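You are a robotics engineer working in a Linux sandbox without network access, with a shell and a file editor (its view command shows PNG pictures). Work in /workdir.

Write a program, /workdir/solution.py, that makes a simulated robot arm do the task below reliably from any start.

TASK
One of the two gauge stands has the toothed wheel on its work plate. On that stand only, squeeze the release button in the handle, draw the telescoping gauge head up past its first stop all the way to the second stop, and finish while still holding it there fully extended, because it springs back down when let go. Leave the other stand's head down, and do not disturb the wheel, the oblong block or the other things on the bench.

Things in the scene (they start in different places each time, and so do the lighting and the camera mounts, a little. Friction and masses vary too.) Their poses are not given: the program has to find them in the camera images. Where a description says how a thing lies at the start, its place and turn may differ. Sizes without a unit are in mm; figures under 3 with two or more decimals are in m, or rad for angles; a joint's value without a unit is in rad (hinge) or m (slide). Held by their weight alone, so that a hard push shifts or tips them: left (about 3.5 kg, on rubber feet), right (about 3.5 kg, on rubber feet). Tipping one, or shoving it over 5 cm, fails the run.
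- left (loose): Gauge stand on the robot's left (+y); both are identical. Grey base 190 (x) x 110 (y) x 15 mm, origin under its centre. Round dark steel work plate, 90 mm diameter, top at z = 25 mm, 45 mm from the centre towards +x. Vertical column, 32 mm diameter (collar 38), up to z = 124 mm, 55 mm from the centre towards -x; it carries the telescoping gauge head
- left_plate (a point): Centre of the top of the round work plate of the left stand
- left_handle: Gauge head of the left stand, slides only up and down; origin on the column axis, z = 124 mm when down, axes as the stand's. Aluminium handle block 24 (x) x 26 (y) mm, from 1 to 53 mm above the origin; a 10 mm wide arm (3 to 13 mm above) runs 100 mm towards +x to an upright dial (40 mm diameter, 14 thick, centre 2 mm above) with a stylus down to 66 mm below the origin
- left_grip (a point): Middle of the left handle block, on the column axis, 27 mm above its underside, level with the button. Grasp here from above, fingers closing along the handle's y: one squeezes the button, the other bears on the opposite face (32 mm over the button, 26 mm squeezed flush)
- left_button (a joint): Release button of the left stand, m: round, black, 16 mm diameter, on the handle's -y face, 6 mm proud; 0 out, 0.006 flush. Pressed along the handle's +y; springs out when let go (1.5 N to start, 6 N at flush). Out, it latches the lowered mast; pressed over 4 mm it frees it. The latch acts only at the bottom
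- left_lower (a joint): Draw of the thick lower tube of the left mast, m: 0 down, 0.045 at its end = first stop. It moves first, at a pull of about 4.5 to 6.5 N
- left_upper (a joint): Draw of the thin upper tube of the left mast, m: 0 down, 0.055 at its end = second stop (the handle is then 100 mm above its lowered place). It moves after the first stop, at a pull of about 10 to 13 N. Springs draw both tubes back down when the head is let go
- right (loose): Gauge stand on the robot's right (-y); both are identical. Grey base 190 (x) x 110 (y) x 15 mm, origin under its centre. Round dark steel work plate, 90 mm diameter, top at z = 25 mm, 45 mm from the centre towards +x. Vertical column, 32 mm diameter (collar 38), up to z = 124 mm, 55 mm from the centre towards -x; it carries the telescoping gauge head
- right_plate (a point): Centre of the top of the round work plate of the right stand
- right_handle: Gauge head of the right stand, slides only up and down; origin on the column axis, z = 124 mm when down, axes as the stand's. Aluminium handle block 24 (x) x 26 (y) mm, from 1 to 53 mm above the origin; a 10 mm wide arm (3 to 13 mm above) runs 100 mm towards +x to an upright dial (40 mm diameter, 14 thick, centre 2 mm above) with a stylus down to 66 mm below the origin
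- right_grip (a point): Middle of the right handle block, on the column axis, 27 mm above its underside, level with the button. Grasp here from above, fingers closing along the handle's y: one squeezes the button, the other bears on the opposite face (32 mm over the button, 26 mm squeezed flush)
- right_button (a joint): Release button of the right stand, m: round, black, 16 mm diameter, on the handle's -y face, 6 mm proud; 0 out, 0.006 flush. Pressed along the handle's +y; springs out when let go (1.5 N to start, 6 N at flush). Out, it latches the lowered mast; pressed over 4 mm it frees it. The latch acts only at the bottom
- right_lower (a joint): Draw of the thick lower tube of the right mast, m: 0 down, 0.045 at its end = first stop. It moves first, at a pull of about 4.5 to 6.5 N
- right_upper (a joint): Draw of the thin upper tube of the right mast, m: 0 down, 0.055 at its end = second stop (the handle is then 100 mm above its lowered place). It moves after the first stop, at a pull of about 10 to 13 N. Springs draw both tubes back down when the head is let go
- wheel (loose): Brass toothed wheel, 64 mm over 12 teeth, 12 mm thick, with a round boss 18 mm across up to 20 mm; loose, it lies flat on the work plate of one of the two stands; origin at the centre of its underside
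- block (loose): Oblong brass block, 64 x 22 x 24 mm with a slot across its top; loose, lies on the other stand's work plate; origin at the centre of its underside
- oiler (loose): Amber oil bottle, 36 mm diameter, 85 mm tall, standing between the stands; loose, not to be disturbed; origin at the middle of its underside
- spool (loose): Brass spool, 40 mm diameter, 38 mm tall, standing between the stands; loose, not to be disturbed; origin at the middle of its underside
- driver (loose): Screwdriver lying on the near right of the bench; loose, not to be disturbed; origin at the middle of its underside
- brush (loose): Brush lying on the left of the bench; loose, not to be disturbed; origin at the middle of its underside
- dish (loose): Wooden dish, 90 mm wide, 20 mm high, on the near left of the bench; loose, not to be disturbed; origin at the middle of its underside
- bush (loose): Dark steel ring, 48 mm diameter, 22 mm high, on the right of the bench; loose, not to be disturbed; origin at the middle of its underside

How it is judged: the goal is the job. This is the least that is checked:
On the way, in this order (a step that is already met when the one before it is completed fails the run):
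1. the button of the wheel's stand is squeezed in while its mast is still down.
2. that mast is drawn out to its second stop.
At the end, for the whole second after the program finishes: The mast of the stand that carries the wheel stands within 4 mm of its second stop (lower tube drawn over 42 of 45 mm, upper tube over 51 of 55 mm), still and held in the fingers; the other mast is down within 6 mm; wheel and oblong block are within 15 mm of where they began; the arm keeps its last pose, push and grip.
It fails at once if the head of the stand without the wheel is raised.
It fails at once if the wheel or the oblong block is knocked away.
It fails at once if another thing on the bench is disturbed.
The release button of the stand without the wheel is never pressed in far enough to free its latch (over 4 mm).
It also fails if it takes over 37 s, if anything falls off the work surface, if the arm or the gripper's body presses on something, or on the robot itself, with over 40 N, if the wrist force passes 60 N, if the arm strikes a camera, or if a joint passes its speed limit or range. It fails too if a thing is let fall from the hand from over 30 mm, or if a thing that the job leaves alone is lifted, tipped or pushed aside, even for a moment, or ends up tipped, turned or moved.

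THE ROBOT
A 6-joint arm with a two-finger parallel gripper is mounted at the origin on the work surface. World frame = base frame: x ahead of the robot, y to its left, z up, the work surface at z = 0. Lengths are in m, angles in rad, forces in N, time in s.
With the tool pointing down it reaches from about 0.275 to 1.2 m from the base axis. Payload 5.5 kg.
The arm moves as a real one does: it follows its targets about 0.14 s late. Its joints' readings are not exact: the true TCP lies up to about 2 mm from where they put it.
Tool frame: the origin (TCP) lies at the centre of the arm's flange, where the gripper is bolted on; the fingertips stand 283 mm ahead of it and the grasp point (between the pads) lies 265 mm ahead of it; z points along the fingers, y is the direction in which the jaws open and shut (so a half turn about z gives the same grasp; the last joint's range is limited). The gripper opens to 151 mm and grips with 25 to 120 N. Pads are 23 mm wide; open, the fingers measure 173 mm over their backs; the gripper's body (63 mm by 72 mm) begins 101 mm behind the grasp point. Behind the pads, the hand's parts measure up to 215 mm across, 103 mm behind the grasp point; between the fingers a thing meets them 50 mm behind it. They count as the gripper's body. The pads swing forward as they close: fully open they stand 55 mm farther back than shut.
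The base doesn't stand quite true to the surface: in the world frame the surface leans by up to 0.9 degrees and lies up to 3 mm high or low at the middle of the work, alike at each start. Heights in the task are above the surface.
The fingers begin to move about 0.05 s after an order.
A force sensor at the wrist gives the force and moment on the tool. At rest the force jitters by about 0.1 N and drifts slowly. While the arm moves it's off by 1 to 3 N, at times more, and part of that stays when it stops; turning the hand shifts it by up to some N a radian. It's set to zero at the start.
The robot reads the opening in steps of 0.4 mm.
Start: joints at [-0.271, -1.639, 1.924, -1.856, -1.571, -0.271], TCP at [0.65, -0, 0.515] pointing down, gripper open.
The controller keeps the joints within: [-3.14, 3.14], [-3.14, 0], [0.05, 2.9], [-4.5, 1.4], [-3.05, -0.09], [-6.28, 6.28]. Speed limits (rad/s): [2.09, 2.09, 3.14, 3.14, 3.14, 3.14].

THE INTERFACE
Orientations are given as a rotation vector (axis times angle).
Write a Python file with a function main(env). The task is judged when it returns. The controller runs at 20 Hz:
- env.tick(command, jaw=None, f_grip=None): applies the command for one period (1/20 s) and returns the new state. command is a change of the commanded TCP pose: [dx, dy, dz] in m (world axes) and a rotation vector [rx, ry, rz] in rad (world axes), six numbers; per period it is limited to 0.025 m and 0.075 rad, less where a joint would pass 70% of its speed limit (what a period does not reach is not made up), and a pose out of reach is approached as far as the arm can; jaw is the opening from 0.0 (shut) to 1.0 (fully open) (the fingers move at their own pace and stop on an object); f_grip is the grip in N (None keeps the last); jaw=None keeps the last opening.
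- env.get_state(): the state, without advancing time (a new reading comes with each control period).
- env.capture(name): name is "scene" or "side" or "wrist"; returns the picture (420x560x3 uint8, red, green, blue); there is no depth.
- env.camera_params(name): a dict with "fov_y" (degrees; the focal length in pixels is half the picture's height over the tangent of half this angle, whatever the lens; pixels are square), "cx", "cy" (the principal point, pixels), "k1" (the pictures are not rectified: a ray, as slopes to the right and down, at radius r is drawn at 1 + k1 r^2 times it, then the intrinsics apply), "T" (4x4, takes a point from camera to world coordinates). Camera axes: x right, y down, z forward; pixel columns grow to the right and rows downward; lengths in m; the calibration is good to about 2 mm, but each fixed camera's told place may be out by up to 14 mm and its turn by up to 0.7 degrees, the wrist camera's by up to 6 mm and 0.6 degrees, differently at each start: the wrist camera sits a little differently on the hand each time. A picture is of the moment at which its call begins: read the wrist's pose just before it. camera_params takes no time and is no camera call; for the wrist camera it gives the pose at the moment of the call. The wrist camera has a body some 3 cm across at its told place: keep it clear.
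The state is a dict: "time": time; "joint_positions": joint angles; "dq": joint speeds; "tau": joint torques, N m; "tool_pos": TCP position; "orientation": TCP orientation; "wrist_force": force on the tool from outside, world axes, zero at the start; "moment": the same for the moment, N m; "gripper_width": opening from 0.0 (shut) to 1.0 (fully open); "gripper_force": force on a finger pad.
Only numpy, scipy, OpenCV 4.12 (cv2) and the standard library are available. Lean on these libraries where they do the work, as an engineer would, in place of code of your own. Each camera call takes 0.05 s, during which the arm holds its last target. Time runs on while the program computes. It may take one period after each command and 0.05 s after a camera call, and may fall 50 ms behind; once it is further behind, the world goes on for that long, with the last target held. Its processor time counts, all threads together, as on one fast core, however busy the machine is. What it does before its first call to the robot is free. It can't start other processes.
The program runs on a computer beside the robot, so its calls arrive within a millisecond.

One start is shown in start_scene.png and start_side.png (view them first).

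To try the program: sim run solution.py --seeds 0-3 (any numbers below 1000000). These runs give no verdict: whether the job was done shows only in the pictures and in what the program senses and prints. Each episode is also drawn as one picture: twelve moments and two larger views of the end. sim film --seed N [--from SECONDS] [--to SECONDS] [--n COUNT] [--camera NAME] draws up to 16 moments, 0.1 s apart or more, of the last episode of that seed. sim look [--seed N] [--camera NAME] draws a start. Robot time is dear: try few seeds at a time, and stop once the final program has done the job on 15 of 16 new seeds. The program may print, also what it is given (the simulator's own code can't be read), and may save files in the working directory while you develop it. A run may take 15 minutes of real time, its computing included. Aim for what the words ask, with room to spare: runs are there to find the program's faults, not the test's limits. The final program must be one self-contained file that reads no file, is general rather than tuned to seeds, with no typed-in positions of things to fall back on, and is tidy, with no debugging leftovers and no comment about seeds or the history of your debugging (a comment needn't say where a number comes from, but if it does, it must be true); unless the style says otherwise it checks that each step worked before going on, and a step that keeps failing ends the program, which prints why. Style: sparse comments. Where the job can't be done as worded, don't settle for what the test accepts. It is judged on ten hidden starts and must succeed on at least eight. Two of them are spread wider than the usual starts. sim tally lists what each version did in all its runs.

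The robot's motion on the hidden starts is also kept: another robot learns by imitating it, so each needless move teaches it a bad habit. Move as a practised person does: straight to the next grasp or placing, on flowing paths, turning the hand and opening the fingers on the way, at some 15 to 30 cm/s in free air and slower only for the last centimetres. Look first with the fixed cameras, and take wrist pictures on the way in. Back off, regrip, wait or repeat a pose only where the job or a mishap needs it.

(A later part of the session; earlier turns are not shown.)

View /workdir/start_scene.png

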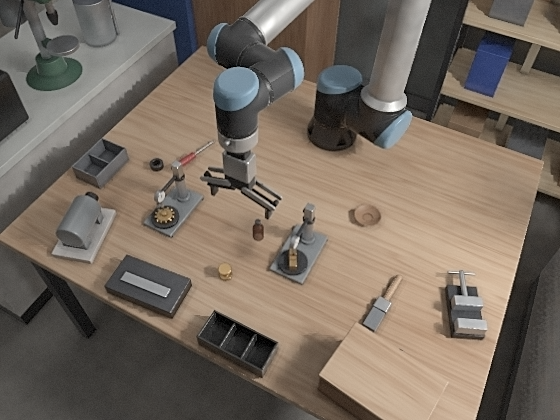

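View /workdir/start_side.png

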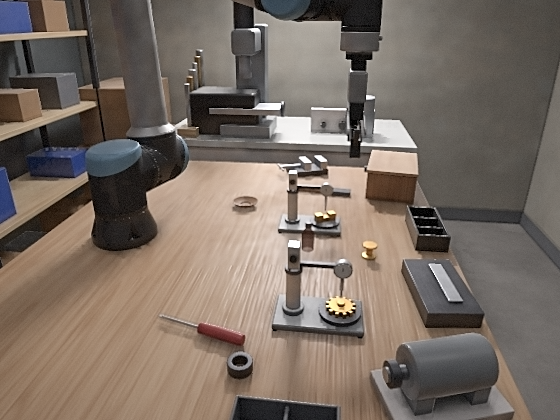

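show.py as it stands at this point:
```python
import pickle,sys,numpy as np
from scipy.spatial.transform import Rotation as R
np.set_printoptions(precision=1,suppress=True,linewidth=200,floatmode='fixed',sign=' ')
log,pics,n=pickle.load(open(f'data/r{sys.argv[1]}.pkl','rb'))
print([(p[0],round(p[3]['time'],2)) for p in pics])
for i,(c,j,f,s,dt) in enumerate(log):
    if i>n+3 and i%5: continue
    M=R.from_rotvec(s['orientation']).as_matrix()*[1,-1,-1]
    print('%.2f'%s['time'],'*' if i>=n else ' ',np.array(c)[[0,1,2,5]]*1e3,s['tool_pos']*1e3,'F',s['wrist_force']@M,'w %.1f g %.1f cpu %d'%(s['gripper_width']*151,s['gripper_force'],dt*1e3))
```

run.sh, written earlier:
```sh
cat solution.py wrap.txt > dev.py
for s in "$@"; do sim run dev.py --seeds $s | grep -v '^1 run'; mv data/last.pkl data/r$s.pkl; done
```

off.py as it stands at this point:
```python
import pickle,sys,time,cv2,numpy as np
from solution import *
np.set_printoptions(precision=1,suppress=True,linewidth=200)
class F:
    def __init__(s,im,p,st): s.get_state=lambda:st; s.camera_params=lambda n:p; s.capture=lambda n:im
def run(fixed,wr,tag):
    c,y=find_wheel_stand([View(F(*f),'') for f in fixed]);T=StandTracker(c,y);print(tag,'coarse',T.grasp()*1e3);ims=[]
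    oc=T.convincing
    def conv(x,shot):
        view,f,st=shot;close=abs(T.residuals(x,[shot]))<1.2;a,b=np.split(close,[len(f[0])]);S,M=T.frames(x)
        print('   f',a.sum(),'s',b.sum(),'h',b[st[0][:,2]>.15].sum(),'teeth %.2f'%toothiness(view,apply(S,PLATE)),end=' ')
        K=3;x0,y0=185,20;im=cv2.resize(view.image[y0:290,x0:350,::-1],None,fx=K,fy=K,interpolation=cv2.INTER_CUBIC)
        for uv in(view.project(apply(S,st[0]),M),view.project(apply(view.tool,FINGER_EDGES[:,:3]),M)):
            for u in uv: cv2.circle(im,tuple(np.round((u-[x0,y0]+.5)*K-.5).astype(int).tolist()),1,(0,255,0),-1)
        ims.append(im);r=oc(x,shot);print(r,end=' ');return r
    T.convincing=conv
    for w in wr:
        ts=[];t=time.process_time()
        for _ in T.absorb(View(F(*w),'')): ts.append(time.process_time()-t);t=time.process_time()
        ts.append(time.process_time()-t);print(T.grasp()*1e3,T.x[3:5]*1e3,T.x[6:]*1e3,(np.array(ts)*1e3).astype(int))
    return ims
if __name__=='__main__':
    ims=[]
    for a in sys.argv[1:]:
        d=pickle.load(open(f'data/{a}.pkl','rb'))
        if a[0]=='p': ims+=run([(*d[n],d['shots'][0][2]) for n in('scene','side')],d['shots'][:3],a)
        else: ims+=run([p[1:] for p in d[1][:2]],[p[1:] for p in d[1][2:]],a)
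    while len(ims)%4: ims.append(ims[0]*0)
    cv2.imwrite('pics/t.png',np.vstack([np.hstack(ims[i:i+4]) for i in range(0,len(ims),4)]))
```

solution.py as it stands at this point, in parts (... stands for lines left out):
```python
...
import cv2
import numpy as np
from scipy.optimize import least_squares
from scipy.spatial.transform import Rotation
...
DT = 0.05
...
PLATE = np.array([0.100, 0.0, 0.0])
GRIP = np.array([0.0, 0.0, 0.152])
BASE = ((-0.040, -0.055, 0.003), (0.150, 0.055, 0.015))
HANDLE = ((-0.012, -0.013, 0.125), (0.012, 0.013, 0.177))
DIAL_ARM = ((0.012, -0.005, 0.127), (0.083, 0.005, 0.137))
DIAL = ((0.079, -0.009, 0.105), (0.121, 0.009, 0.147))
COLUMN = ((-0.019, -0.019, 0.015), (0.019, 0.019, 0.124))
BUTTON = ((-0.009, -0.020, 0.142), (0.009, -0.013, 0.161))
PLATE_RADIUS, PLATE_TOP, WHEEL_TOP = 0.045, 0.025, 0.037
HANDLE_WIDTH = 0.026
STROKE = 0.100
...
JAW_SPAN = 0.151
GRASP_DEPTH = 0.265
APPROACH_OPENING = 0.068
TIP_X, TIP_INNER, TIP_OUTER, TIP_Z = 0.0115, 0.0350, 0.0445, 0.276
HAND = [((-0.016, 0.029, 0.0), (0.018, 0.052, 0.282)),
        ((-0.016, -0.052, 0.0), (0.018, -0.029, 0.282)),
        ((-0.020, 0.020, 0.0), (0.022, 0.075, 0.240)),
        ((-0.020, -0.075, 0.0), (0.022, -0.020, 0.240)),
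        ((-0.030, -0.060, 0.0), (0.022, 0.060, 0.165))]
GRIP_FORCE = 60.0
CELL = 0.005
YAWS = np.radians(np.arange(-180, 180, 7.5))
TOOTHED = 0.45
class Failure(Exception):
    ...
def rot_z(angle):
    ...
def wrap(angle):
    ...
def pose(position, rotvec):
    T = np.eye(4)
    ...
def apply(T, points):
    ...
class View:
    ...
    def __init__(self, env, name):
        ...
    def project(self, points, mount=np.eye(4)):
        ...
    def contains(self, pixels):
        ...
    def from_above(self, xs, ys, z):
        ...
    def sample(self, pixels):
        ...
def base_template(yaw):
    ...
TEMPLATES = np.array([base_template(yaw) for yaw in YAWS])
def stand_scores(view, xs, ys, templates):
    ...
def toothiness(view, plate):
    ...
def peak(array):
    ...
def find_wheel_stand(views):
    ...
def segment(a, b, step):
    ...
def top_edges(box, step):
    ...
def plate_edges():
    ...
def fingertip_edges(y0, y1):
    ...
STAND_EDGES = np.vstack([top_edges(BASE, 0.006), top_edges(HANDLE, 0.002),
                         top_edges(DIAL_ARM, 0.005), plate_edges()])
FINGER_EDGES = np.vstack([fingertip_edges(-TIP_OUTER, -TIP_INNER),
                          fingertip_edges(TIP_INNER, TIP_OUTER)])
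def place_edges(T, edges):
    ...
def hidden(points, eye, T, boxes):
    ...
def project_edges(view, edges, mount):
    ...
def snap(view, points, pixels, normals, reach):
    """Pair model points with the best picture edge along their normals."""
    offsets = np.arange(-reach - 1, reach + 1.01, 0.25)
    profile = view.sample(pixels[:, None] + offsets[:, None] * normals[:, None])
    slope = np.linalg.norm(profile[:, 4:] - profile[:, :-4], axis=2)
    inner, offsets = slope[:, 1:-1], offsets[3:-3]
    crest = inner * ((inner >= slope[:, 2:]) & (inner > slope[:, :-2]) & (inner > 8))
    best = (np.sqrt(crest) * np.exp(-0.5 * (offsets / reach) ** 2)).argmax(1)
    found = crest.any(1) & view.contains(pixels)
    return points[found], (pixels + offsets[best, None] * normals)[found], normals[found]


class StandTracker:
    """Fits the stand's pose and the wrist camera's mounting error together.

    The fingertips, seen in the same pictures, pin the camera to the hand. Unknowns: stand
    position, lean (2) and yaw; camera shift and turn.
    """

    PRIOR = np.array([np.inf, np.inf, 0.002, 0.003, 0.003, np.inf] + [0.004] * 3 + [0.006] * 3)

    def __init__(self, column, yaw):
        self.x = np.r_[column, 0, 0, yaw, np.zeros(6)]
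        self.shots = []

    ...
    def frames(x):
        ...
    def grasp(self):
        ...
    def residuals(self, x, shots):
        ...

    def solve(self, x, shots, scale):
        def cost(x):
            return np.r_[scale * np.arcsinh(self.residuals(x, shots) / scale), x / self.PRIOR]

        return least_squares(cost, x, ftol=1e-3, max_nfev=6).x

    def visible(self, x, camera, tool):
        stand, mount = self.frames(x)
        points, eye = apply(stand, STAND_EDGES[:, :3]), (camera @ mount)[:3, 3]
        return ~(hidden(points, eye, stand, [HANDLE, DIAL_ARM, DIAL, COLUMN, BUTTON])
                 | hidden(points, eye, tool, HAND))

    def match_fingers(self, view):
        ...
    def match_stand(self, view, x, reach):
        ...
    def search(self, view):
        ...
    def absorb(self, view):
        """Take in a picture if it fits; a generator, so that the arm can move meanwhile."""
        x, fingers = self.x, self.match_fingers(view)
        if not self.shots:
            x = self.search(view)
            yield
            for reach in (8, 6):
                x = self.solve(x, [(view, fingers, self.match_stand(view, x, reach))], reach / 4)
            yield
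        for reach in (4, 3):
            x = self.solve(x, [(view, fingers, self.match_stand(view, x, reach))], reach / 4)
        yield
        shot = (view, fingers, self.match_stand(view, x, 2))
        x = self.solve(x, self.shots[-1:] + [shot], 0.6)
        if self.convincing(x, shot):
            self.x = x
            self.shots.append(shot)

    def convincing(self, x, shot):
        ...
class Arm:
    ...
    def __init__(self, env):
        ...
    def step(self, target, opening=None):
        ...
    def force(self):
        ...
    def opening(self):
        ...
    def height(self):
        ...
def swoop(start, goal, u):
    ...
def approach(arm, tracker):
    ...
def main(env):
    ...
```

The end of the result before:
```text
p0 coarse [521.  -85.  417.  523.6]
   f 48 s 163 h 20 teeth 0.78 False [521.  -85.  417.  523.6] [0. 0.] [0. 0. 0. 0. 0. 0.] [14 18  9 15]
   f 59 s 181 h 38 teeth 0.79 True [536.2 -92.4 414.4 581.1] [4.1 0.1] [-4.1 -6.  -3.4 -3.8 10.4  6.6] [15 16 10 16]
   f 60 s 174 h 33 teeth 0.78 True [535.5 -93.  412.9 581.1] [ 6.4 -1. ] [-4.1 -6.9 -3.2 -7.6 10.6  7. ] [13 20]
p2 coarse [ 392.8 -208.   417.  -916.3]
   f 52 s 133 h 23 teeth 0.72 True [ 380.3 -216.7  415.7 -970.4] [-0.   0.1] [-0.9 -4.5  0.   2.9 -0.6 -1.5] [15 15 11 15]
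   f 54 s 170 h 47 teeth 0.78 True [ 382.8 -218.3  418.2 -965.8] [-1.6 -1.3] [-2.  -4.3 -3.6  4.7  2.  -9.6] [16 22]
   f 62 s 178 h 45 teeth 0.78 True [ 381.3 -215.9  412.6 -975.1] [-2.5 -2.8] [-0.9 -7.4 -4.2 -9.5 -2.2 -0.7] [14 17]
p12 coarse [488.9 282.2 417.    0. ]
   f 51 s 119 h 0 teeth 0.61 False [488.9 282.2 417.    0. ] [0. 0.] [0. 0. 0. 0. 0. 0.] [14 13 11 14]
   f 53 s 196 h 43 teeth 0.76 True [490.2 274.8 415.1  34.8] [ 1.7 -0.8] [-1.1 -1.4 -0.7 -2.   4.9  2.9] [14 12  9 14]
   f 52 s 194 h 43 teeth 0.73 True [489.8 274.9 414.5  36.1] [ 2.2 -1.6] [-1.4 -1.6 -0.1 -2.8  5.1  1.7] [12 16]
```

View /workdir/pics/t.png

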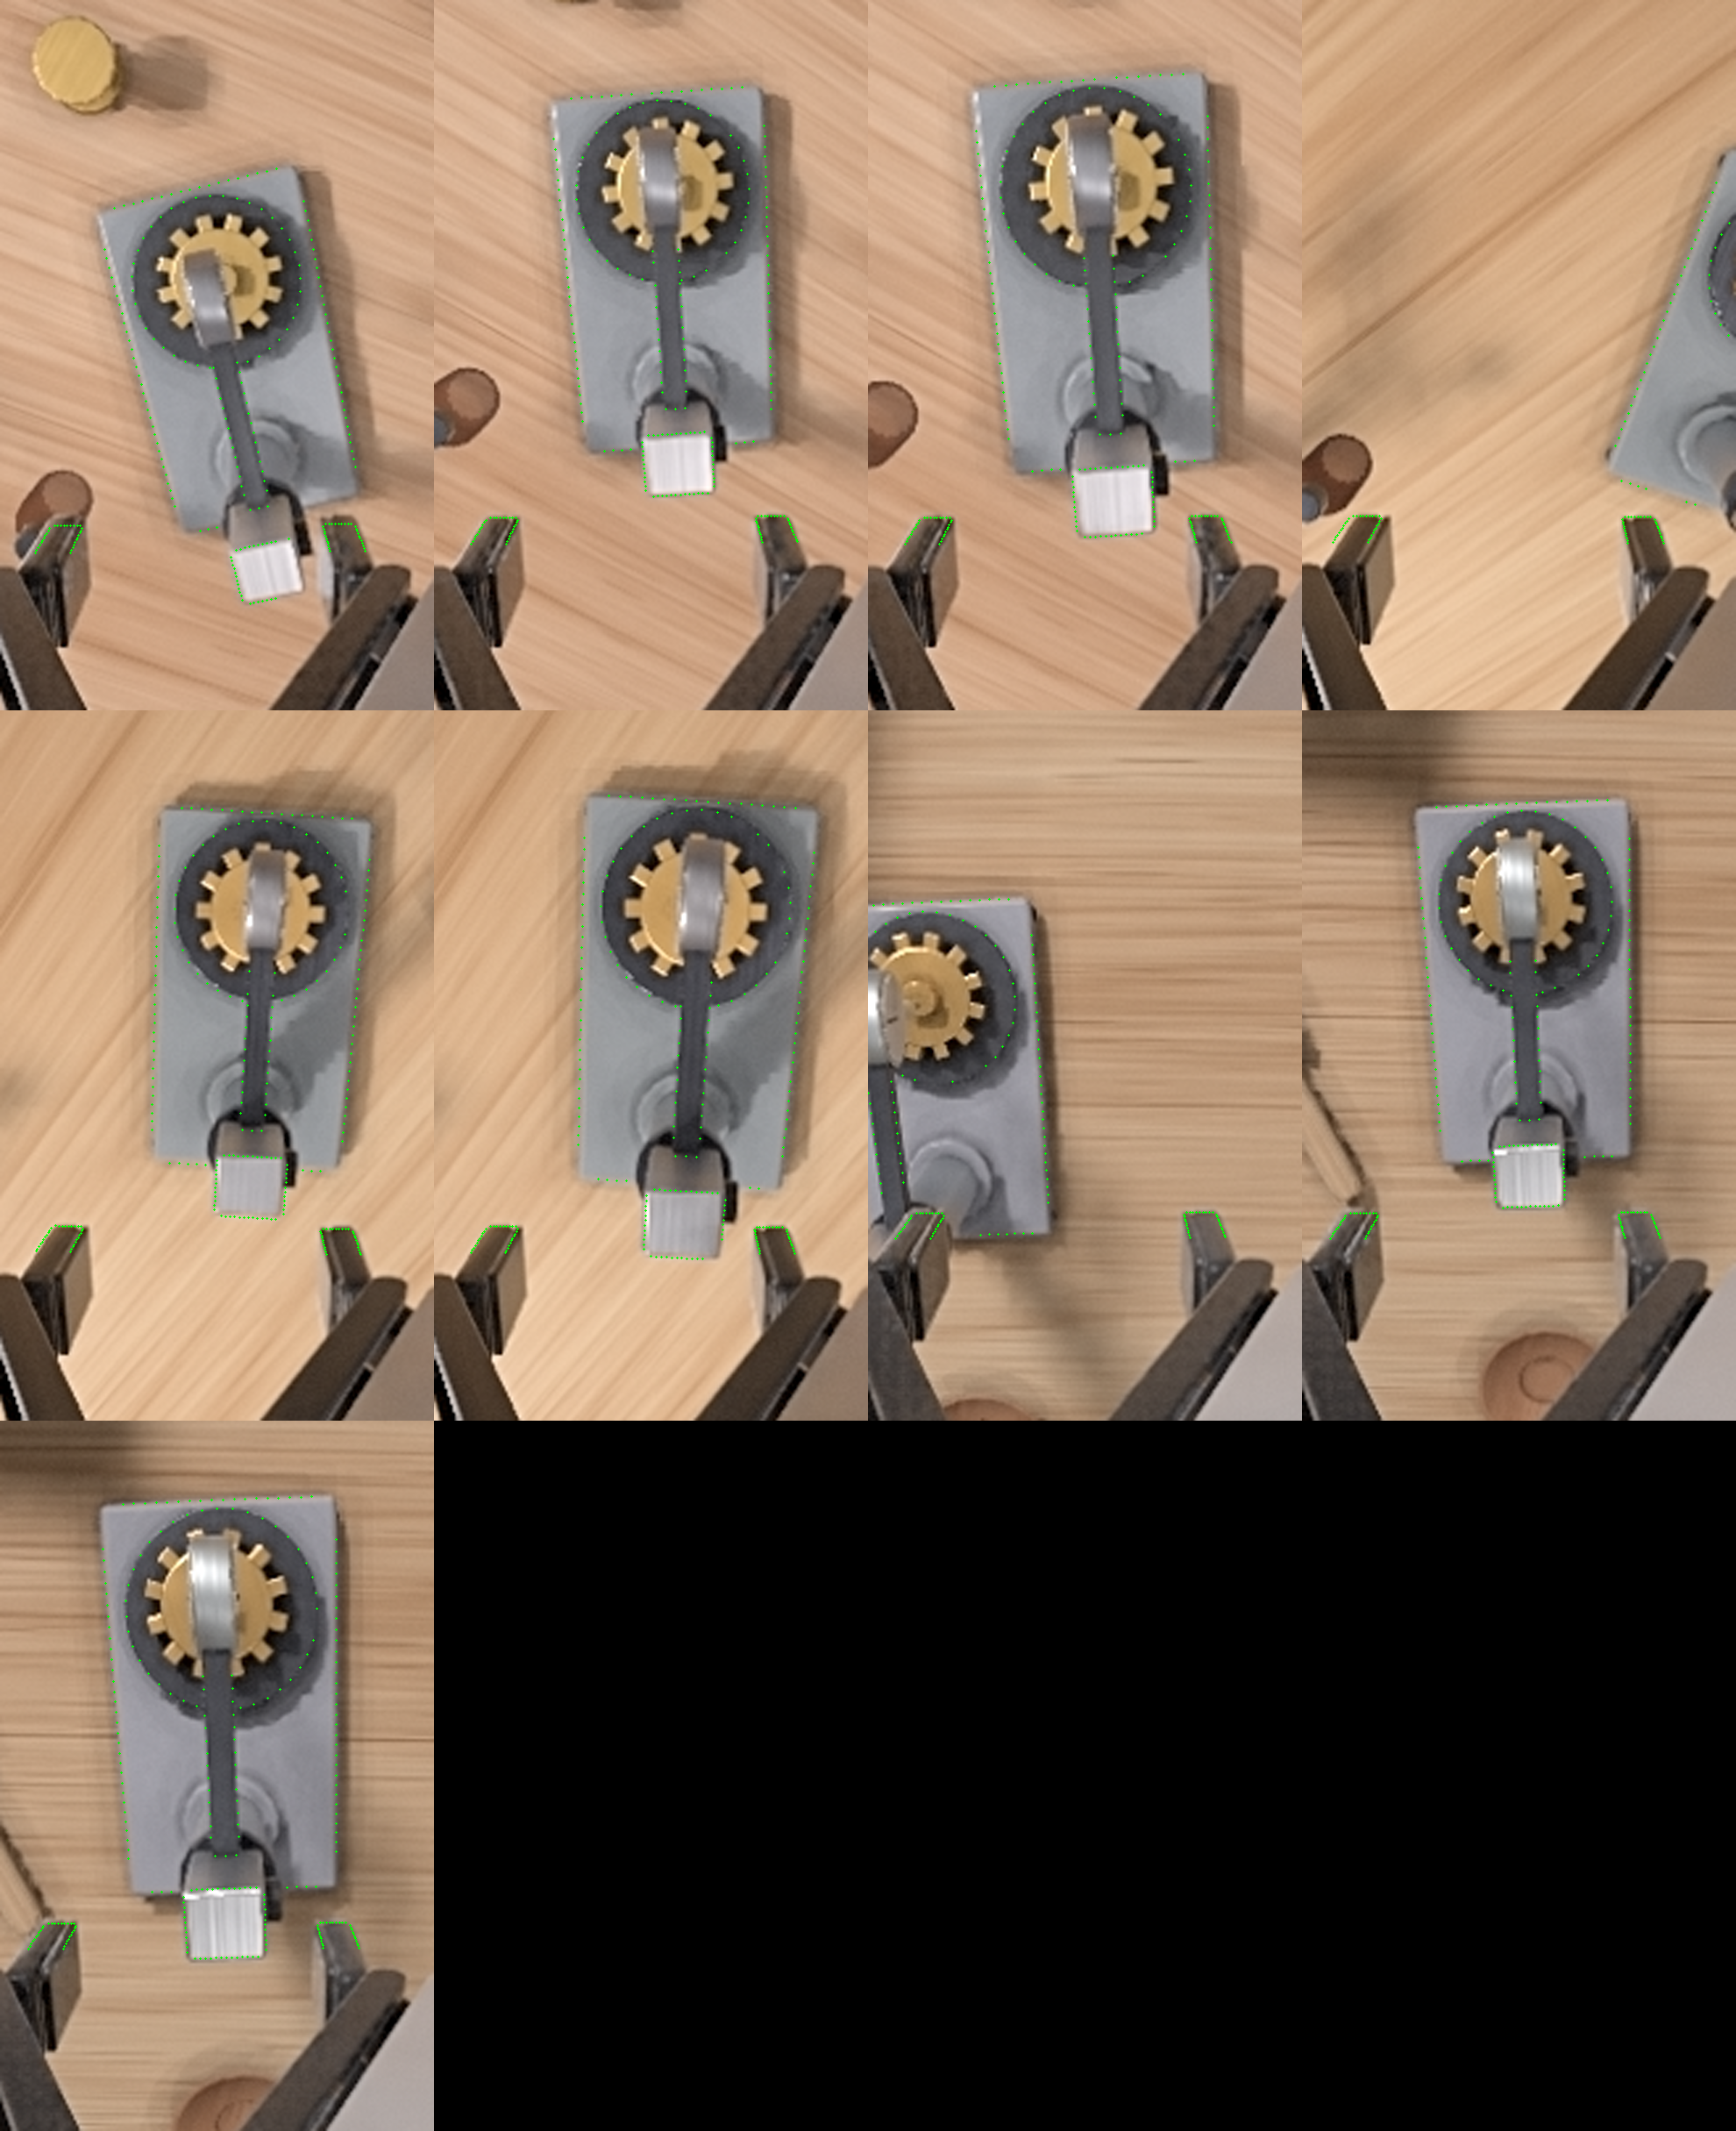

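```bash
cd /workdir; python3 - <<'E'
s=open('solution.py').read()
a=s.index("        def cost(x):");b=s.index("    def visible")
s=s[:a]+'''        def errors(x):
            return np.r_[x / self.PRIOR, self.residuals(x, shots)]

        def cauchy_on_pixels(z):
            rho = np.array([np.log1p(z), 1 / (1 + z), np.zeros_like(z)])
            rho[0, :len(x)], rho[1, :len(x)] = z[:len(x)], 1
            return rho

        return least_squares(errors, x, loss=cauchy_on_pixels, f_scale=scale, max_nfev=6).x

'''+s[b:]
s=s.replace("0.002, 0.003, 0.003, np.inf","0.003, 0.006, 0.006, np.inf").replace("reach / 4","reach / 3").replace("[shot], 0.6)","[shot], 0.8)")
open('solution.py','w').write(s)
E
python3 off.py p0 p2 p12; bash run.sh 0; python3 show.py 0
```

```text
p0 coarse [521.  -85.  417.  523.6]
   f 49 s 168 h 22 teeth 0.77 True [536.7 -92.6 411.7 588.4] [11.9 -1.2] [-3.8 -7.9  0.1 -1.3  8.1  4.3] [15 20 17 19]
   f 47 s 177 h 33 teeth 0.80 True [536.  -92.  409.1 581.9] [15.6 -3.1] [-3.1 -7.5  0.8 -0.7  5.1  5.4] [19 23]
   f 51 s 171 h 31 teeth 0.79 True [535.9 -92.2 406.7 582.4] [13.4 -4.3] [-3.6 -8.1  1.9 -2.9  7.7  4. ] [19 23]
p2 coarse [ 392.8 -208.   417.  -916.3]
   f 51 s 135 h 23 teeth 0.72 True [ 379.  -216.9  413.7 -968.8] [-0.7 -2.3] [-1.1 -5.   0.4  0.5  0.7 -1.6] [16 18 16 17]
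   f 52 s 170 h 46 teeth 0.80 True [ 382.9 -218.4  418.1 -964.5] [-4.5 -3.9] [-2.  -3.8 -4.2  6.8  1.8 -9.3] [19 22]
   f 62 s 177 h 43 teeth 0.77 True [ 381.2 -215.6  411.2 -974.5] [-6.7 -6.6] [-0.8 -6.8 -3.9 -6.9 -2.8 -0.5] [19 22]
p12 coarse [488.9 282.2 417.    0. ]
   f 46 s 117 h 0 teeth 0.59 False [488.9 282.2 417.    0. ] [0. 0.] [0. 0. 0. 0. 0. 0.] [14 17 16 17]
   f 53 s 199 h 47 teeth 0.78 True [490.1 275.  414.4  33.8] [ 4.2 -2.5] [-0.7 -1.3 -0.4 -1.5  2.8  2.5] [13 18 17 18]
   f 51 s 193 h 43 teeth 0.74 True [489.8 275.1 413.9  35.7] [ 4.1 -4.1] [-1.1 -1.2  0.1 -1.3  3.7  1.1] [19 22]
seed 0: ran (6.66 s, 0.21 s of it while the program computed)
  peaks (forces smoothed over 0.04 s; joint_speed as a share of its limit): {'wrist_N': 13.43, 'joint_speed': 0.31}
seed 0 drawn, picture: /workdir/pics/film_26_0.png
[('scene', 0.0), ('side', 0.05), ('wrist', 1.26), ('wrist', 1.51)]
0.36   [-1.2 -0.8 -0.0  4.8] [650.0  -0.1 515.2] F [ 0.1  0.1  0.2] w 151.0 g 0.0 cpu 230
0.41   [-2.3 -1.5 -0.0  9.5] [649.6  -0.3 515.2] F [-0.0  0.2  0.3] w 146.6 g 0.0 cpu 0
0.46   [-3.5 -2.3 -0.0 14.3] [648.5  -1.0 515.2] F [ 0.8  0.4  0.2] w 141.0 g 0.0 cpu 0
0.51   [-4.7 -3.1 -0.0 19.0] [646.6  -2.3 515.2] F [ 0.3  1.1 -0.3] w 134.6 g 0.0 cpu 0
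0.56   [-5.9 -3.9 -0.0 23.8] [643.7  -4.2 515.2] F [ 0.1  1.7 -1.0] w 127.1 g 0.0 cpu 0
0.61   [-7.0 -4.6 -0.0 28.5] [639.7  -6.9 515.2] F [-0.4  1.1  0.0] w 119.1 g 0.0 cpu 0
0.66   [-8.2 -5.4 -0.0 33.3] [634.6 -10.3 515.1] F [ 0.2  1.3  0.2] w 109.9 g 0.0 cpu 0
0.71   [-9.4 -6.2 -0.1 38.0] [628.3 -14.5 515.2] F [-1.3  0.2  0.6] w 100.3 g 0.0 cpu 0
0.76   [-9.3 -6.1 -0.2 37.7] [620.9 -19.5 515.2] F [-2.8 -0.8  1.5] w 89.5 g 0.0 cpu 0
0.81   [-8.9 -5.8 -0.3 36.0] [612.8 -24.9 515.1] F [-2.2  0.3 -0.7] w 80.7 g 0.0 cpu 0
0.86   [-8.4 -5.6 -0.4 34.2] [604.3 -30.6 515.0] F [-0.2 -1.9 -0.2] w 72.7 g 0.0 cpu 0
0.91   [-8.0 -5.3 -0.6 32.4] [595.7 -36.2 514.8] F [-1.5 -0.4 -1.5] w 68.3 g 0.0 cpu 0
0.96   [-7.6 -5.0 -0.9 30.7] [587.3 -41.7 514.4] F [-3.1 -0.5 -0.2] w 67.9 g 0.0 cpu 0
1.01   [-7.1 -4.7 -1.2 28.8] [579.2 -47.1 513.9] F [-0.3  0.8 -0.5] w 67.9 g 0.0 cpu 0
1.06   [-6.6 -4.4 -1.6 26.9] [571.4 -52.2 513.1] F [-1.4  1.7  0.2] w 67.9 g 0.0 cpu 0
1.11   [-6.1 -4.0 -2.1 24.8] [564.1 -57.0 512.0] F [-1.2  1.1  0.1] w 67.9 g 0.0 cpu 0
1.16   [-5.5 -3.7 -2.7 22.5] [557.2 -61.5 510.6] F [-1.1  0.7  0.2] w 67.9 g 0.0 cpu 0
1.21   [-4.9 -3.2 -3.5 19.7] [550.8 -65.7 508.7] F [-0.2  1.6 -0.1] w 67.9 g 0.0 cpu 0
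1.26   [-4.0 -2.7 -4.3 16.4] [545.0 -69.5 506.2] F [-2.8  1.1  0.4] w 67.9 g 0.0 cpu 0
1.36   [-3.1 -2.0 -5.0 12.5] [536.2 -75.1 500.5] F [-1.6  2.6 -0.9] w 67.9 g 0.0 cpu 16
1.41   [-2.2 -1.4 -5.2  8.9] [533.2 -77.1 497.7] F [-1.7  2.0 -0.0] w 67.9 g 0.0 cpu 19
1.46   [-1.5 -1.0 -5.0  6.0] [530.5 -78.9 494.0] F [-2.2  0.7 -0.3] w 67.9 g 0.0 cpu 15
1.51   [ 3.9 -4.3 -7.6 29.1] [528.5 -80.5 489.6] F [-1.8  2.2  0.3] w 67.9 g 0.0 cpu 10
1.61   [ 2.2 -2.7 -9.1 18.6] [528.2 -84.4 479.9] F [-1.6  2.9  1.2] w 67.9 g 0.0 cpu 18
1.66   [ 1.4 -1.6 -8.7 10.1] [529.0 -86.3 474.9] F [-1.7  0.8  2.0] w 67.9 g 0.0 cpu 17
1.71   [ 0.9 -0.9 -8.0  5.9] [530.2 -88.1 468.5] F [-1.3  1.0  0.4] w 67.9 g 0.0 cpu 0
1.76   [ 0.5 -0.5 -7.2  3.5] [531.3 -89.7 461.3] F [-2.0  1.6 -0.9] w 67.9 g 0.0 cpu 0
1.81   [ 0.3 -0.3 -6.4  2.0] [532.2 -91.0 453.9] F [-2.1  1.7 -1.1] w 67.9 g 0.0 cpu 0
1.86   [ 0.2 -0.2 -5.7  1.2] [533.0 -91.8 446.8] F [-1.9 -0.7 -0.7] w 67.9 g 0.0 cpu 0
1.91   [ 0.1 -0.1 -4.9  0.7] [533.4 -92.4 440.1] F [-1.9  0.3 -0.2] w 67.9 g 0.0 cpu 0
1.96   [ 0.1 -0.1 -4.2  0.4] [533.8 -92.8 434.1] F [-1.8 -0.3 -0.7] w 67.9 g 0.0 cpu 0
2.01   [ 0.1 -0.0 -3.5  0.2] [534.0 -93.1 428.8] F [-1.9  0.4 -0.4] w 67.9 g 0.0 cpu 0
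2.06   [ 0.0 -0.0 -2.7  0.1] [534.2 -93.2 424.1] F [-1.9  1.2 -0.4] w 67.9 g 0.0 cpu 0
2.11   [ 0.0 -0.0 -1.9  0.1] [534.2 -93.2 420.2] F [-2.2  1.5 -0.3] w 67.9 g 0.0 cpu 0
2.16   [ 0.0 -0.0 -0.9  0.0] [534.3 -93.3 417.0] F [-2.6  1.8 -1.1] w 67.9 g 0.0 cpu 0
2.21   [ 0.0  0.0  0.0  0.0] [534.3 -93.3 414.6] F [-3.1  1.8 -0.5] w 67.9 g 0.0 cpu 0
2.26   [ 0.0  0.0  0.0  0.0] [534.3 -93.3 413.1] F [-1.9  1.4 -0.1] w 67.9 g 0.0 cpu 0
2.31   [ 0.0  0.0  0.0  0.0] [534.4 -93.4 412.3] F [-2.2  1.8  0.0] w 67.9 g 0.0 cpu 0
2.36   [ 0.0  0.0  0.0  0.0] [534.4 -93.4 411.8] F [-2.2  1.6 -0.3] w 67.9 g 0.0 cpu 0
2.41   [ 0.0  0.0  0.0  0.0] [534.4 -93.4 411.6] F [-2.1  1.3 -0.3] w 67.9 g 0.0 cpu 0
2.46   [ 0.0  0.0  0.0  0.0] [534.4 -93.4 411.4] F [-2.1  1.3 -0.4] w 61.5 g 0.0 cpu 0
2.51   [ 0.0  0.0  0.0  0.0] [534.4 -93.4 411.4] F [-2.5  1.4 -0.4] w 53.5 g 0.0 cpu 0
2.56   [ 0.0  0.0  0.0  0.0] [534.4 -93.4 411.3] F [-2.2  1.3 -0.1] w 45.5 g 0.0 cpu 0
2.61   [ 0.0  0.0  0.0  0.0] [534.4 -93.4 411.3] F [-2.3 -0.4  0.5] w 37.6 g 0.8 cpu 0
2.66   [ 0.0  0.0  0.0  0.0] [534.5 -93.5 411.6] F [-2.7 -2.8  3.4] w 29.6 g 2.0 cpu 0
2.71   [ 0.0  0.0  0.0  0.0] [534.5 -93.5 411.8] F [-6.7  6.3 15.1] w 24.4 g 59.8 cpu 0
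2.76   [ 0.0  0.0  0.0  0.0] [534.5 -93.5 411.9] F [-5.7  5.5 12.0] w 24.4 g 59.7 cpu 0
2.81   [ 0.0  0.0  0.0  0.0] [534.5 -93.5 411.9] F [-5.7  5.3 12.0] w 24.4 g 59.7 cpu 0
2.86   [ 0.0  0.0  0.0  0.0] [534.5 -93.5 411.9] F [-5.8  5.3 11.9] w 24.4 g 59.7 cpu 0
2.91   [ 0.0  0.0  0.0  0.0] [534.5 -93.5 412.0] F [-5.9  5.0 11.9] w 24.4 g 59.7 cpu 0
2.96   [ 0.0  0.0  0.0  0.0] [534.5 -93.5 411.9] F [-5.6  5.2 11.7] w 24.4 g 59.7 cpu 0
3.01   [ 0.0  0.0  0.0  0.0] [534.5 -93.5 411.9] F [-5.7  5.1 11.9] w 24.4 g 59.7 cpu 0
3.06   [ 0.0  0.0  0.0  0.0] [534.5 -93.4 411.9] F [-5.9  5.1 11.7] w 24.4 g 59.7 cpu 0
3.11   [ 0.0  0.0  0.0  0.0] [534.5 -93.5 411.9] F [-5.6  5.3 11.8] w 24.4 g 59.7 cpu 0
3.16   [ 0.0  0.0  0.0  0.0] [534.5 -93.5 411.9] F [-5.8  5.2 11.5] w 24.4 g 59.7 cpu 0
3.21   [ 0.0  0.0  0.0  0.0] [534.5 -93.4 411.9] F [-5.8  5.2 11.6] w 24.4 g 59.7 cpu 0
3.26   [ 0.0  0.0  0.0  0.0] [534.5 -93.5 411.9] F [-5.7  5.2 11.7] w 24.4 g 59.7 cpu 0
3.31   [ 0.0  0.0  0.0  0.0] [534.5 -93.5 411.9] F [-5.8  5.1 11.6] w 24.4 g 59.7 cpu 0
3.36   [ 0.0  0.0  0.0  0.0] [534.5 -93.4 411.9] F [-5.8  5.2 11.7] w 24.4 g 59.7 cpu 0
3.41   [ 0.0  0.0  0.0  0.0] [534.5 -93.5 411.9] F [-6.0  5.1 11.7] w 24.4 g 59.7 cpu 0
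3.46   [ 0.0  0.0  0.0  0.0] [534.5 -93.5 411.9] F [-5.8  5.3 11.9] w 24.4 g 59.7 cpu 0
3.51   [ 0.0  0.0  0.0  0.0] [534.5 -93.5 411.9] F [-5.7  5.1 11.6] w 24.4 g 59.6 cpu 0
3.56   [ 0.0  0.0  0.0  0.0] [534.5 -93.5 411.9] F [-5.9  5.2 11.9] w 24.4 g 59.7 cpu 0
3.61   [ 0.0  0.0  0.0  0.0] [534.5 -93.4 411.9] F [-5.9  5.2 11.8] w 24.4 g 59.7 cpu 0
3.66   [ 0.0  0.0  0.0  0.0] [534.5 -93.4 411.9] F [-5.8  5.1 11.8] w 24.4 g 59.6 cpu 0
3.71   [ 0.0  0.0  0.5  0.0] [534.5 -93.5 412.0] F [-5.7  4.9 11.1] w 24.4 g 59.6 cpu 0
3.76   [ 0.0  0.0  1.4  0.0] [534.5 -93.5 412.1] F [-4.6  3.6  7.7] w 24.4 g 59.1 cpu 0
3.81   [ 0.0  0.0  2.2  0.0] [534.4 -93.4 412.4] F [-2.0  0.2 -2.4] w 24.4 g 59.8 cpu 0
3.86   [ 0.0  0.0  3.0  0.0] [534.4 -93.4 413.2] F [ 0.2 -2.7 -5.9] w 24.4 g 60.1 cpu 0
3.91   [ 0.0  0.0  3.7  0.0] [534.4 -93.4 414.9] F [ 0.9 -2.8 -6.2] w 24.4 g 60.1 cpu 0
3.96   [ 0.0  0.0  4.2  0.0] [534.4 -93.4 417.4] F [ 0.5 -2.1 -6.2] w 24.4 g 60.1 cpu 0
4.01   [ 0.0  0.0  4.7  0.0] [534.4 -93.4 420.5] F [ 1.0 -1.8 -6.1] w 24.4 g 60.1 cpu 0
4.06   [ 0.0  0.0  5.2  0.0] [534.5 -93.4 424.2] F [ 0.7 -2.9 -5.1] w 24.4 g 60.2 cpu 0
4.11   [ 0.0  0.0  5.5  0.0] [534.5 -93.4 428.5] F [ 1.2 -3.0 -5.8] w 24.4 g 60.2 cpu 0
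4.16   [ 0.0  0.0  5.7  0.0] [534.5 -93.4 433.2] F [-0.0 -4.3 -6.8] w 24.4 g 60.2 cpu 0
4.21   [ 0.0  0.0  5.9  0.0] [534.5 -93.4 438.4] F [ 1.6 -3.1 -5.9] w 24.4 g 60.2 cpu 0
4.26   [ 0.0  0.0  6.0  0.0] [534.5 -93.5 443.8] F [ 1.0 -3.4 -5.6] w 24.4 g 60.2 cpu 0
4.31   [ 0.0  0.0  6.0  0.0] [534.5 -93.4 449.4] F [ 1.6 -2.2 -7.2] w 24.4 g 60.2 cpu 0
4.36   [ 0.0  0.0  5.9  0.0] [534.6 -93.4 455.2] F [ 1.3 -2.2 -7.7] w 24.4 g 60.2 cpu 0
4.41 * [ 0.0  0.0  0.0  0.0] [534.5 -93.4 460.8] F [ 2.0 -1.3 -9.7] w 24.4 g 60.8 cpu 0
4.46 * [ 0.0  0.0  0.0  0.0] [534.5 -93.4 465.0] F [  2.9  -2.4 -10.3] w 24.4 g 60.8 cpu 0
4.51 * [ 0.0  0.0  0.0  0.0] [534.5 -93.4 467.6] F [  2.6  -3.0 -10.3] w 24.4 g 60.8 cpu 0
4.56 * [ 0.0  0.0  0.0  0.0] [534.5 -93.4 469.1] F [  3.5  -3.0 -10.7] w 24.4 g 60.8 cpu 0
4.71 * [ 0.0  0.0  0.0  0.0] [534.5 -93.4 470.5] F [  3.1  -4.1 -10.7] w 24.4 g 60.8 cpu 0
4.96 * [ 0.0  0.0  0.0  0.0] [534.5 -93.4 470.8] F [  3.6  -4.3 -10.9] w 24.4 g 60.8 cpu 0
5.21 * [ 0.0  0.0  0.0  0.0] [534.5 -93.4 470.8] F [  3.6  -4.3 -11.0] w 24.4 g 60.8 cpu 0
```

```bash
cd /workdir; sed -i 's/K=3;x0,y0=185,20;im=cv2.resize(view.image\[y0:290,x0:350/K=4;x0,y0=195,20;im=cv2.resize(view.image[y0:270,x0:340/' off.py; python3 off.py r0 p2 p0
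```

View /workdir/pics/t.png

View /workdir/pics/film_26_0.png

```text
r0 coarse [521.  -85.  417.  523.6]
   f 58 s 179 h 29 teeth 0.80 True [534.5 -93.5 412.5 583.2] [14.2 -3.5] [-3.4 -6.4 -2.6 -5.4  8.   6.5] [17 21 18 20]
   f 62 s 173 h 31 teeth 0.81 True [534.4 -93.4 411.3 580.8] [14.6 -6.4] [-3.3 -6.  -2.  -3.8  7.8  6.8] [20 24]
p2 coarse [ 392.8 -208.   417.  -916.3]
   f 51 s 135 h 23 teeth 0.72 True [ 379.  -216.9  413.7 -968.8] [-0.7 -2.3] [-1.1 -5.   0.4  0.5  0.7 -1.6] [16 19 18 19]
   f 52 s 170 h 46 teeth 0.80 True [ 382.9 -218.4  418.1 -964.5] [-4.5 -3.9] [-2.  -3.8 -4.2  6.8  1.8 -9.3] [21 23]
   f 62 s 177 h 43 teeth 0.77 True [ 381.2 -215.6  411.2 -974.5] [-6.7 -6.6] [-0.8 -6.8 -3.9 -6.9 -2.8 -0.5] [21 25]
p0 coarse [521.  -85.  417.  523.6]
   f 49 s 168 h 22 teeth 0.77 True [536.7 -92.6 411.7 588.4] [11.9 -1.2] [-3.8 -7.9  0.1 -1.3  8.1  4.3] [15 19 18 19]
   f 47 s 177 h 33 teeth 0.80 True [536.  -92.  409.1 581.9] [15.6 -3.1] [-3.1 -7.5  0.8 -0.7  5.1  5.4] [20 23]
   f 51 s 171 h 31 teeth 0.79 True [535.9 -92.2 406.7 582.4] [13.4 -4.3] [-3.6 -8.1  1.9 -2.9  7.7  4. ] [20 24]
```

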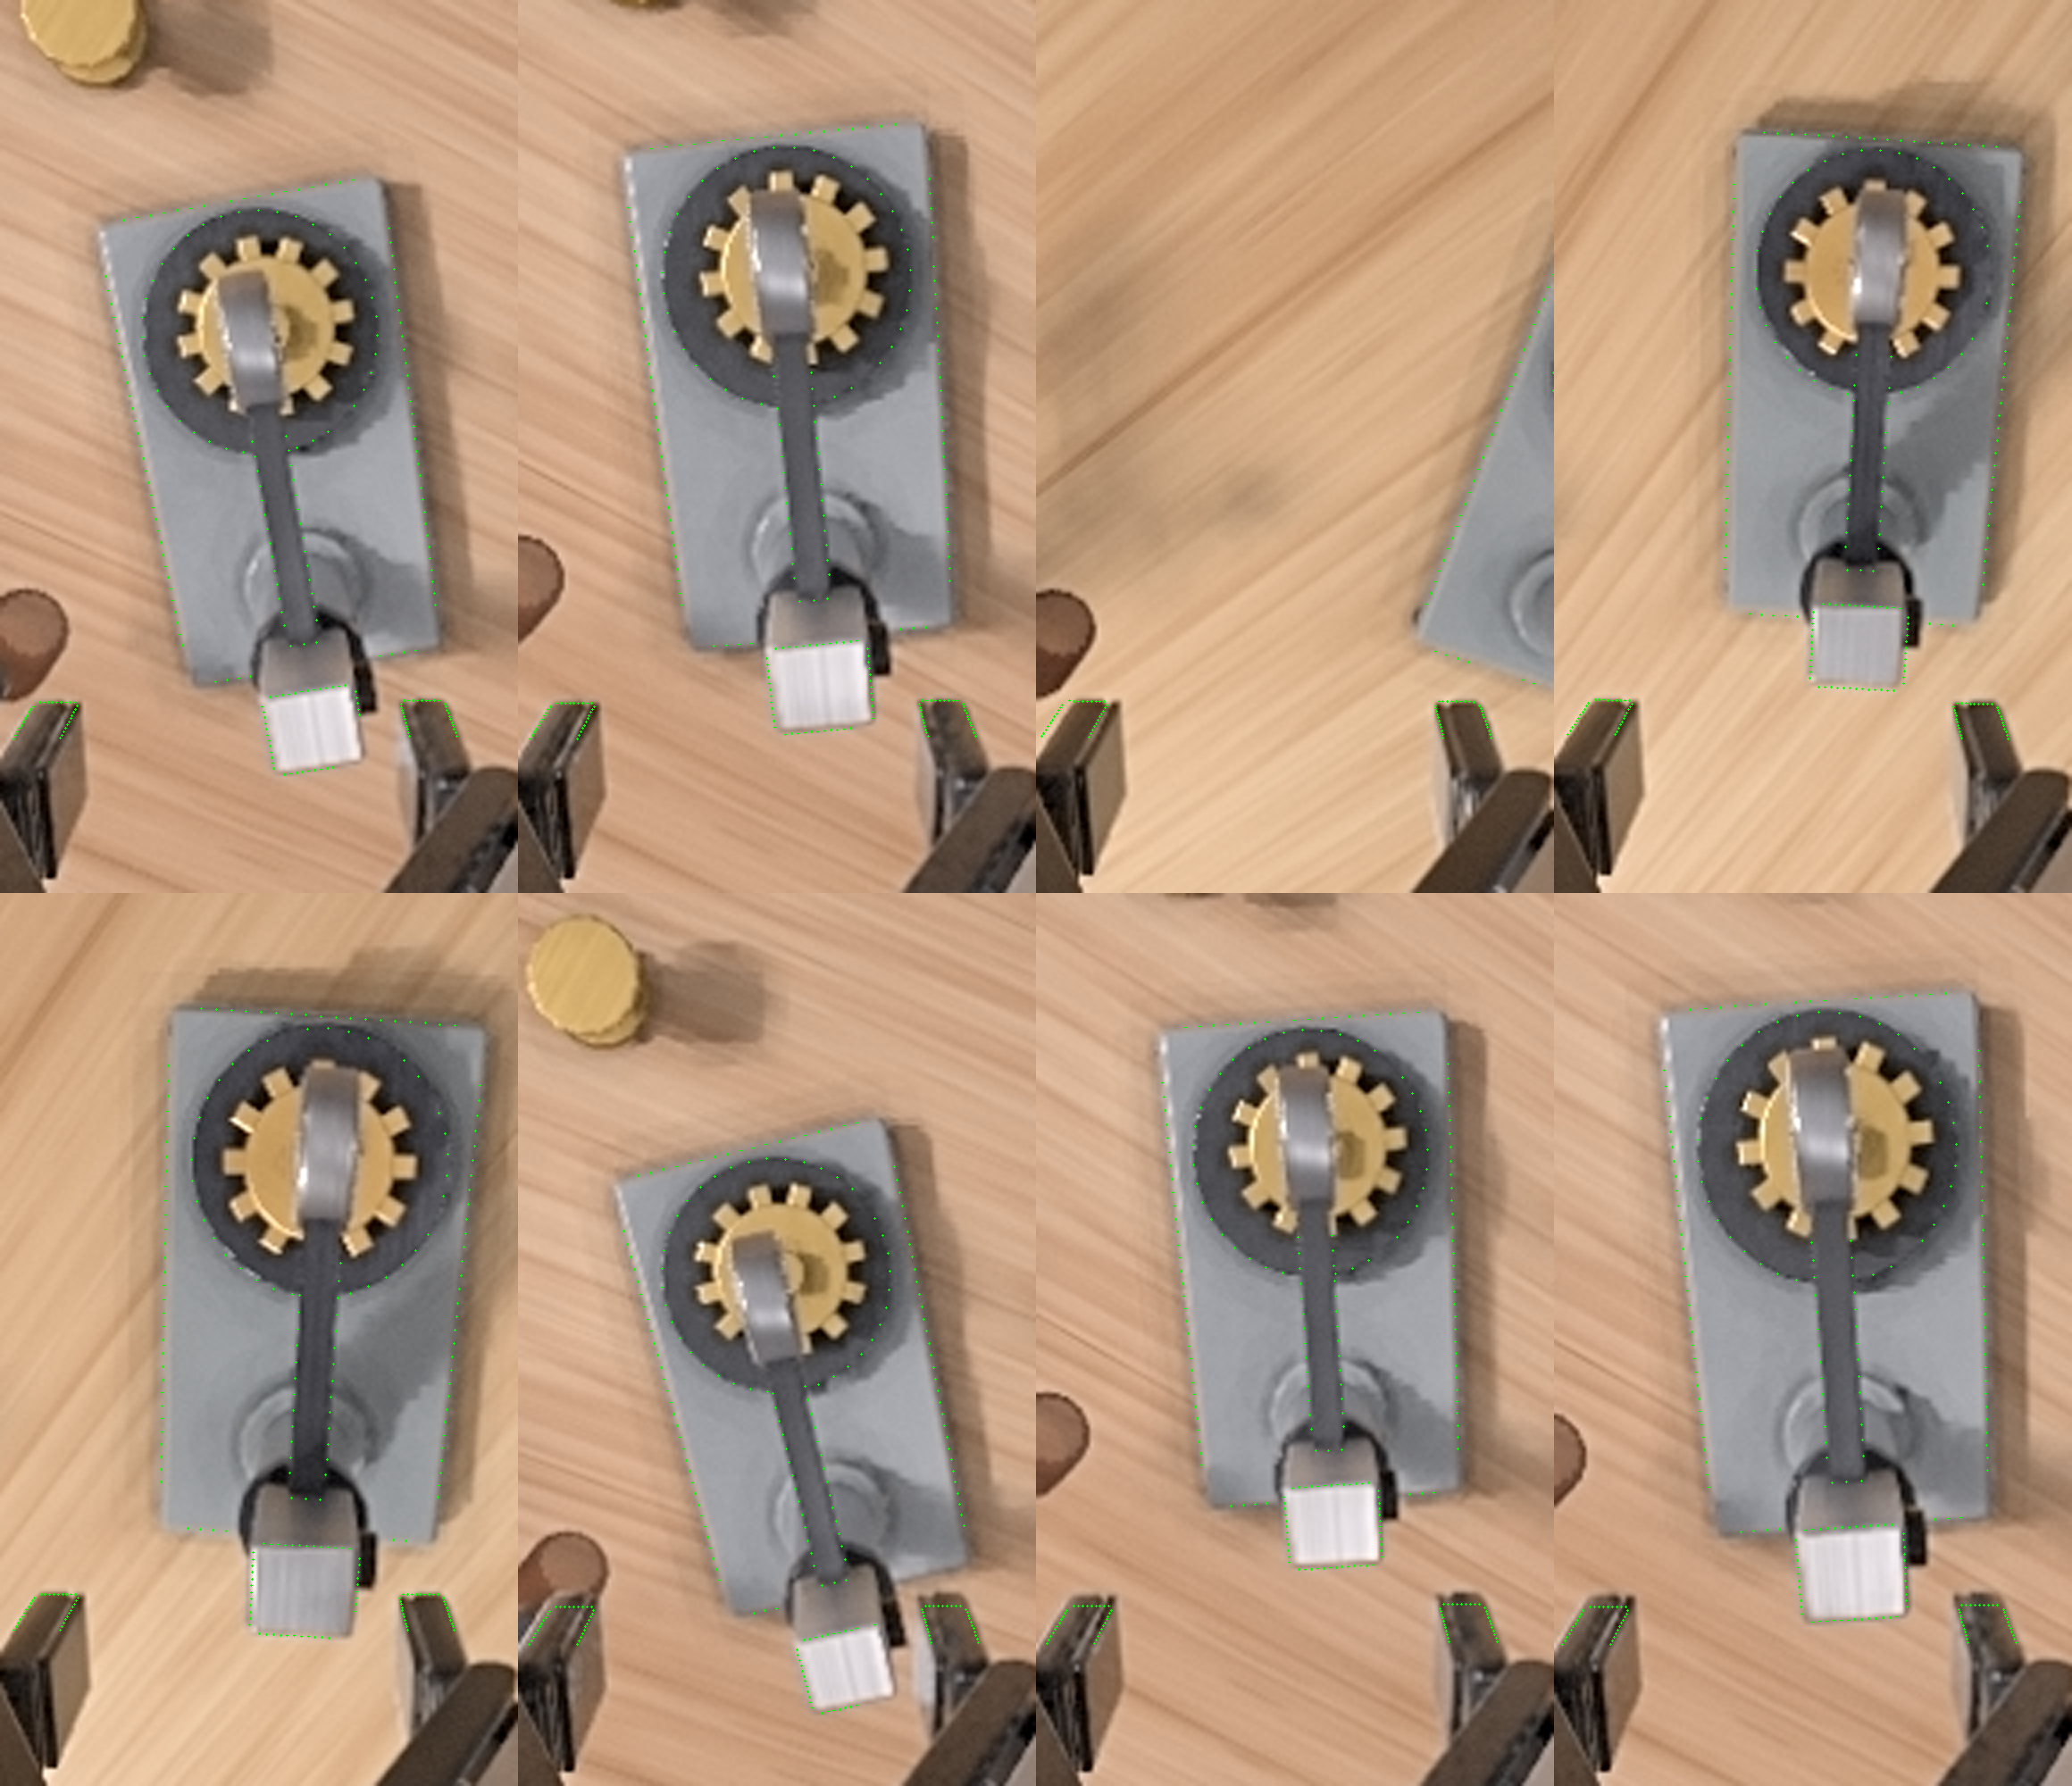

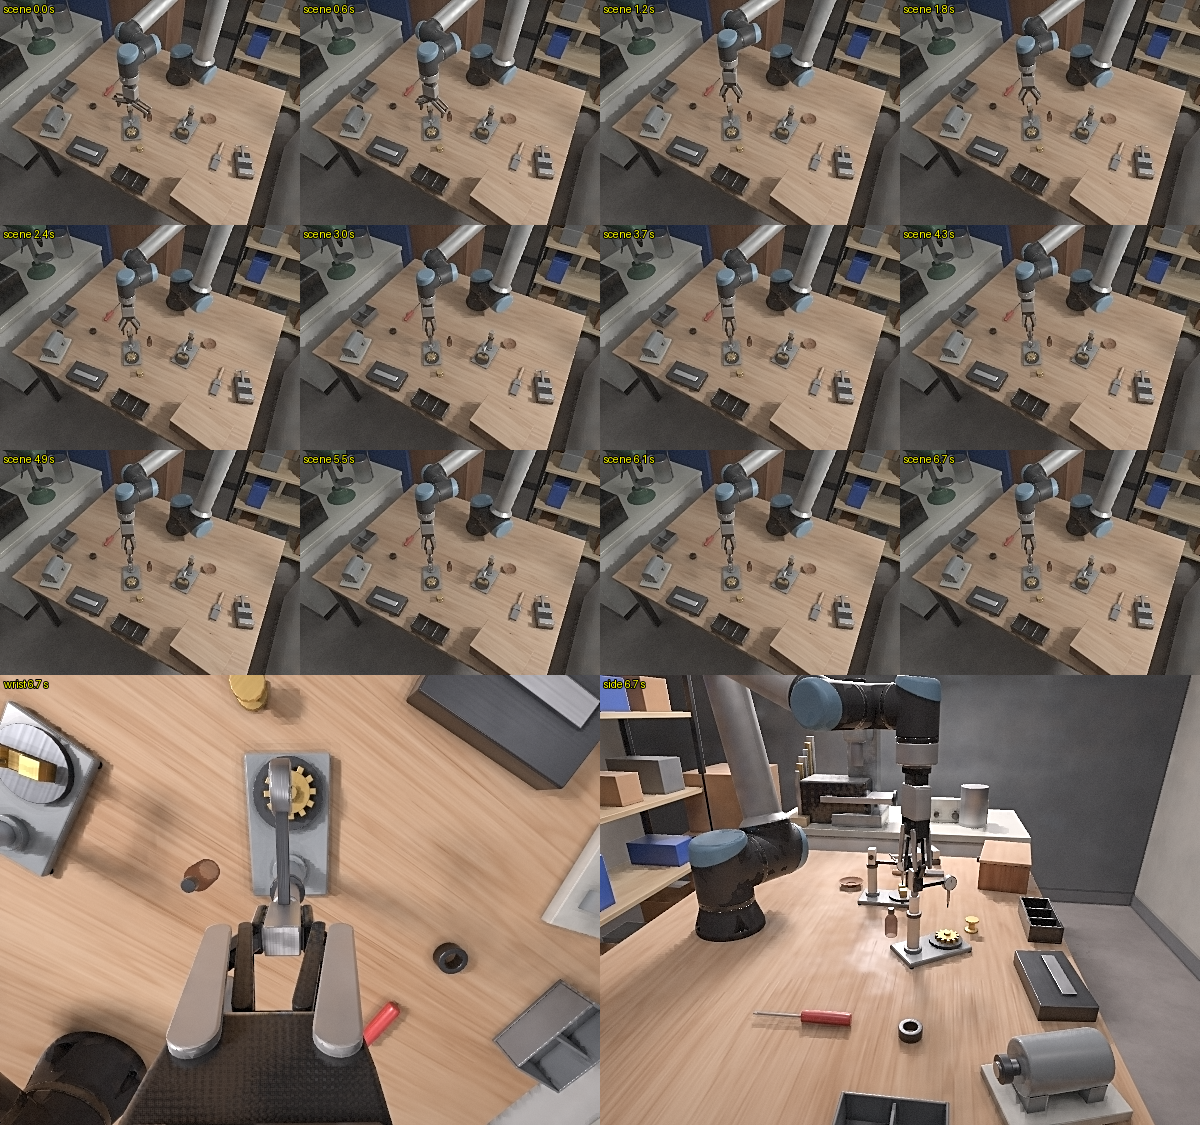

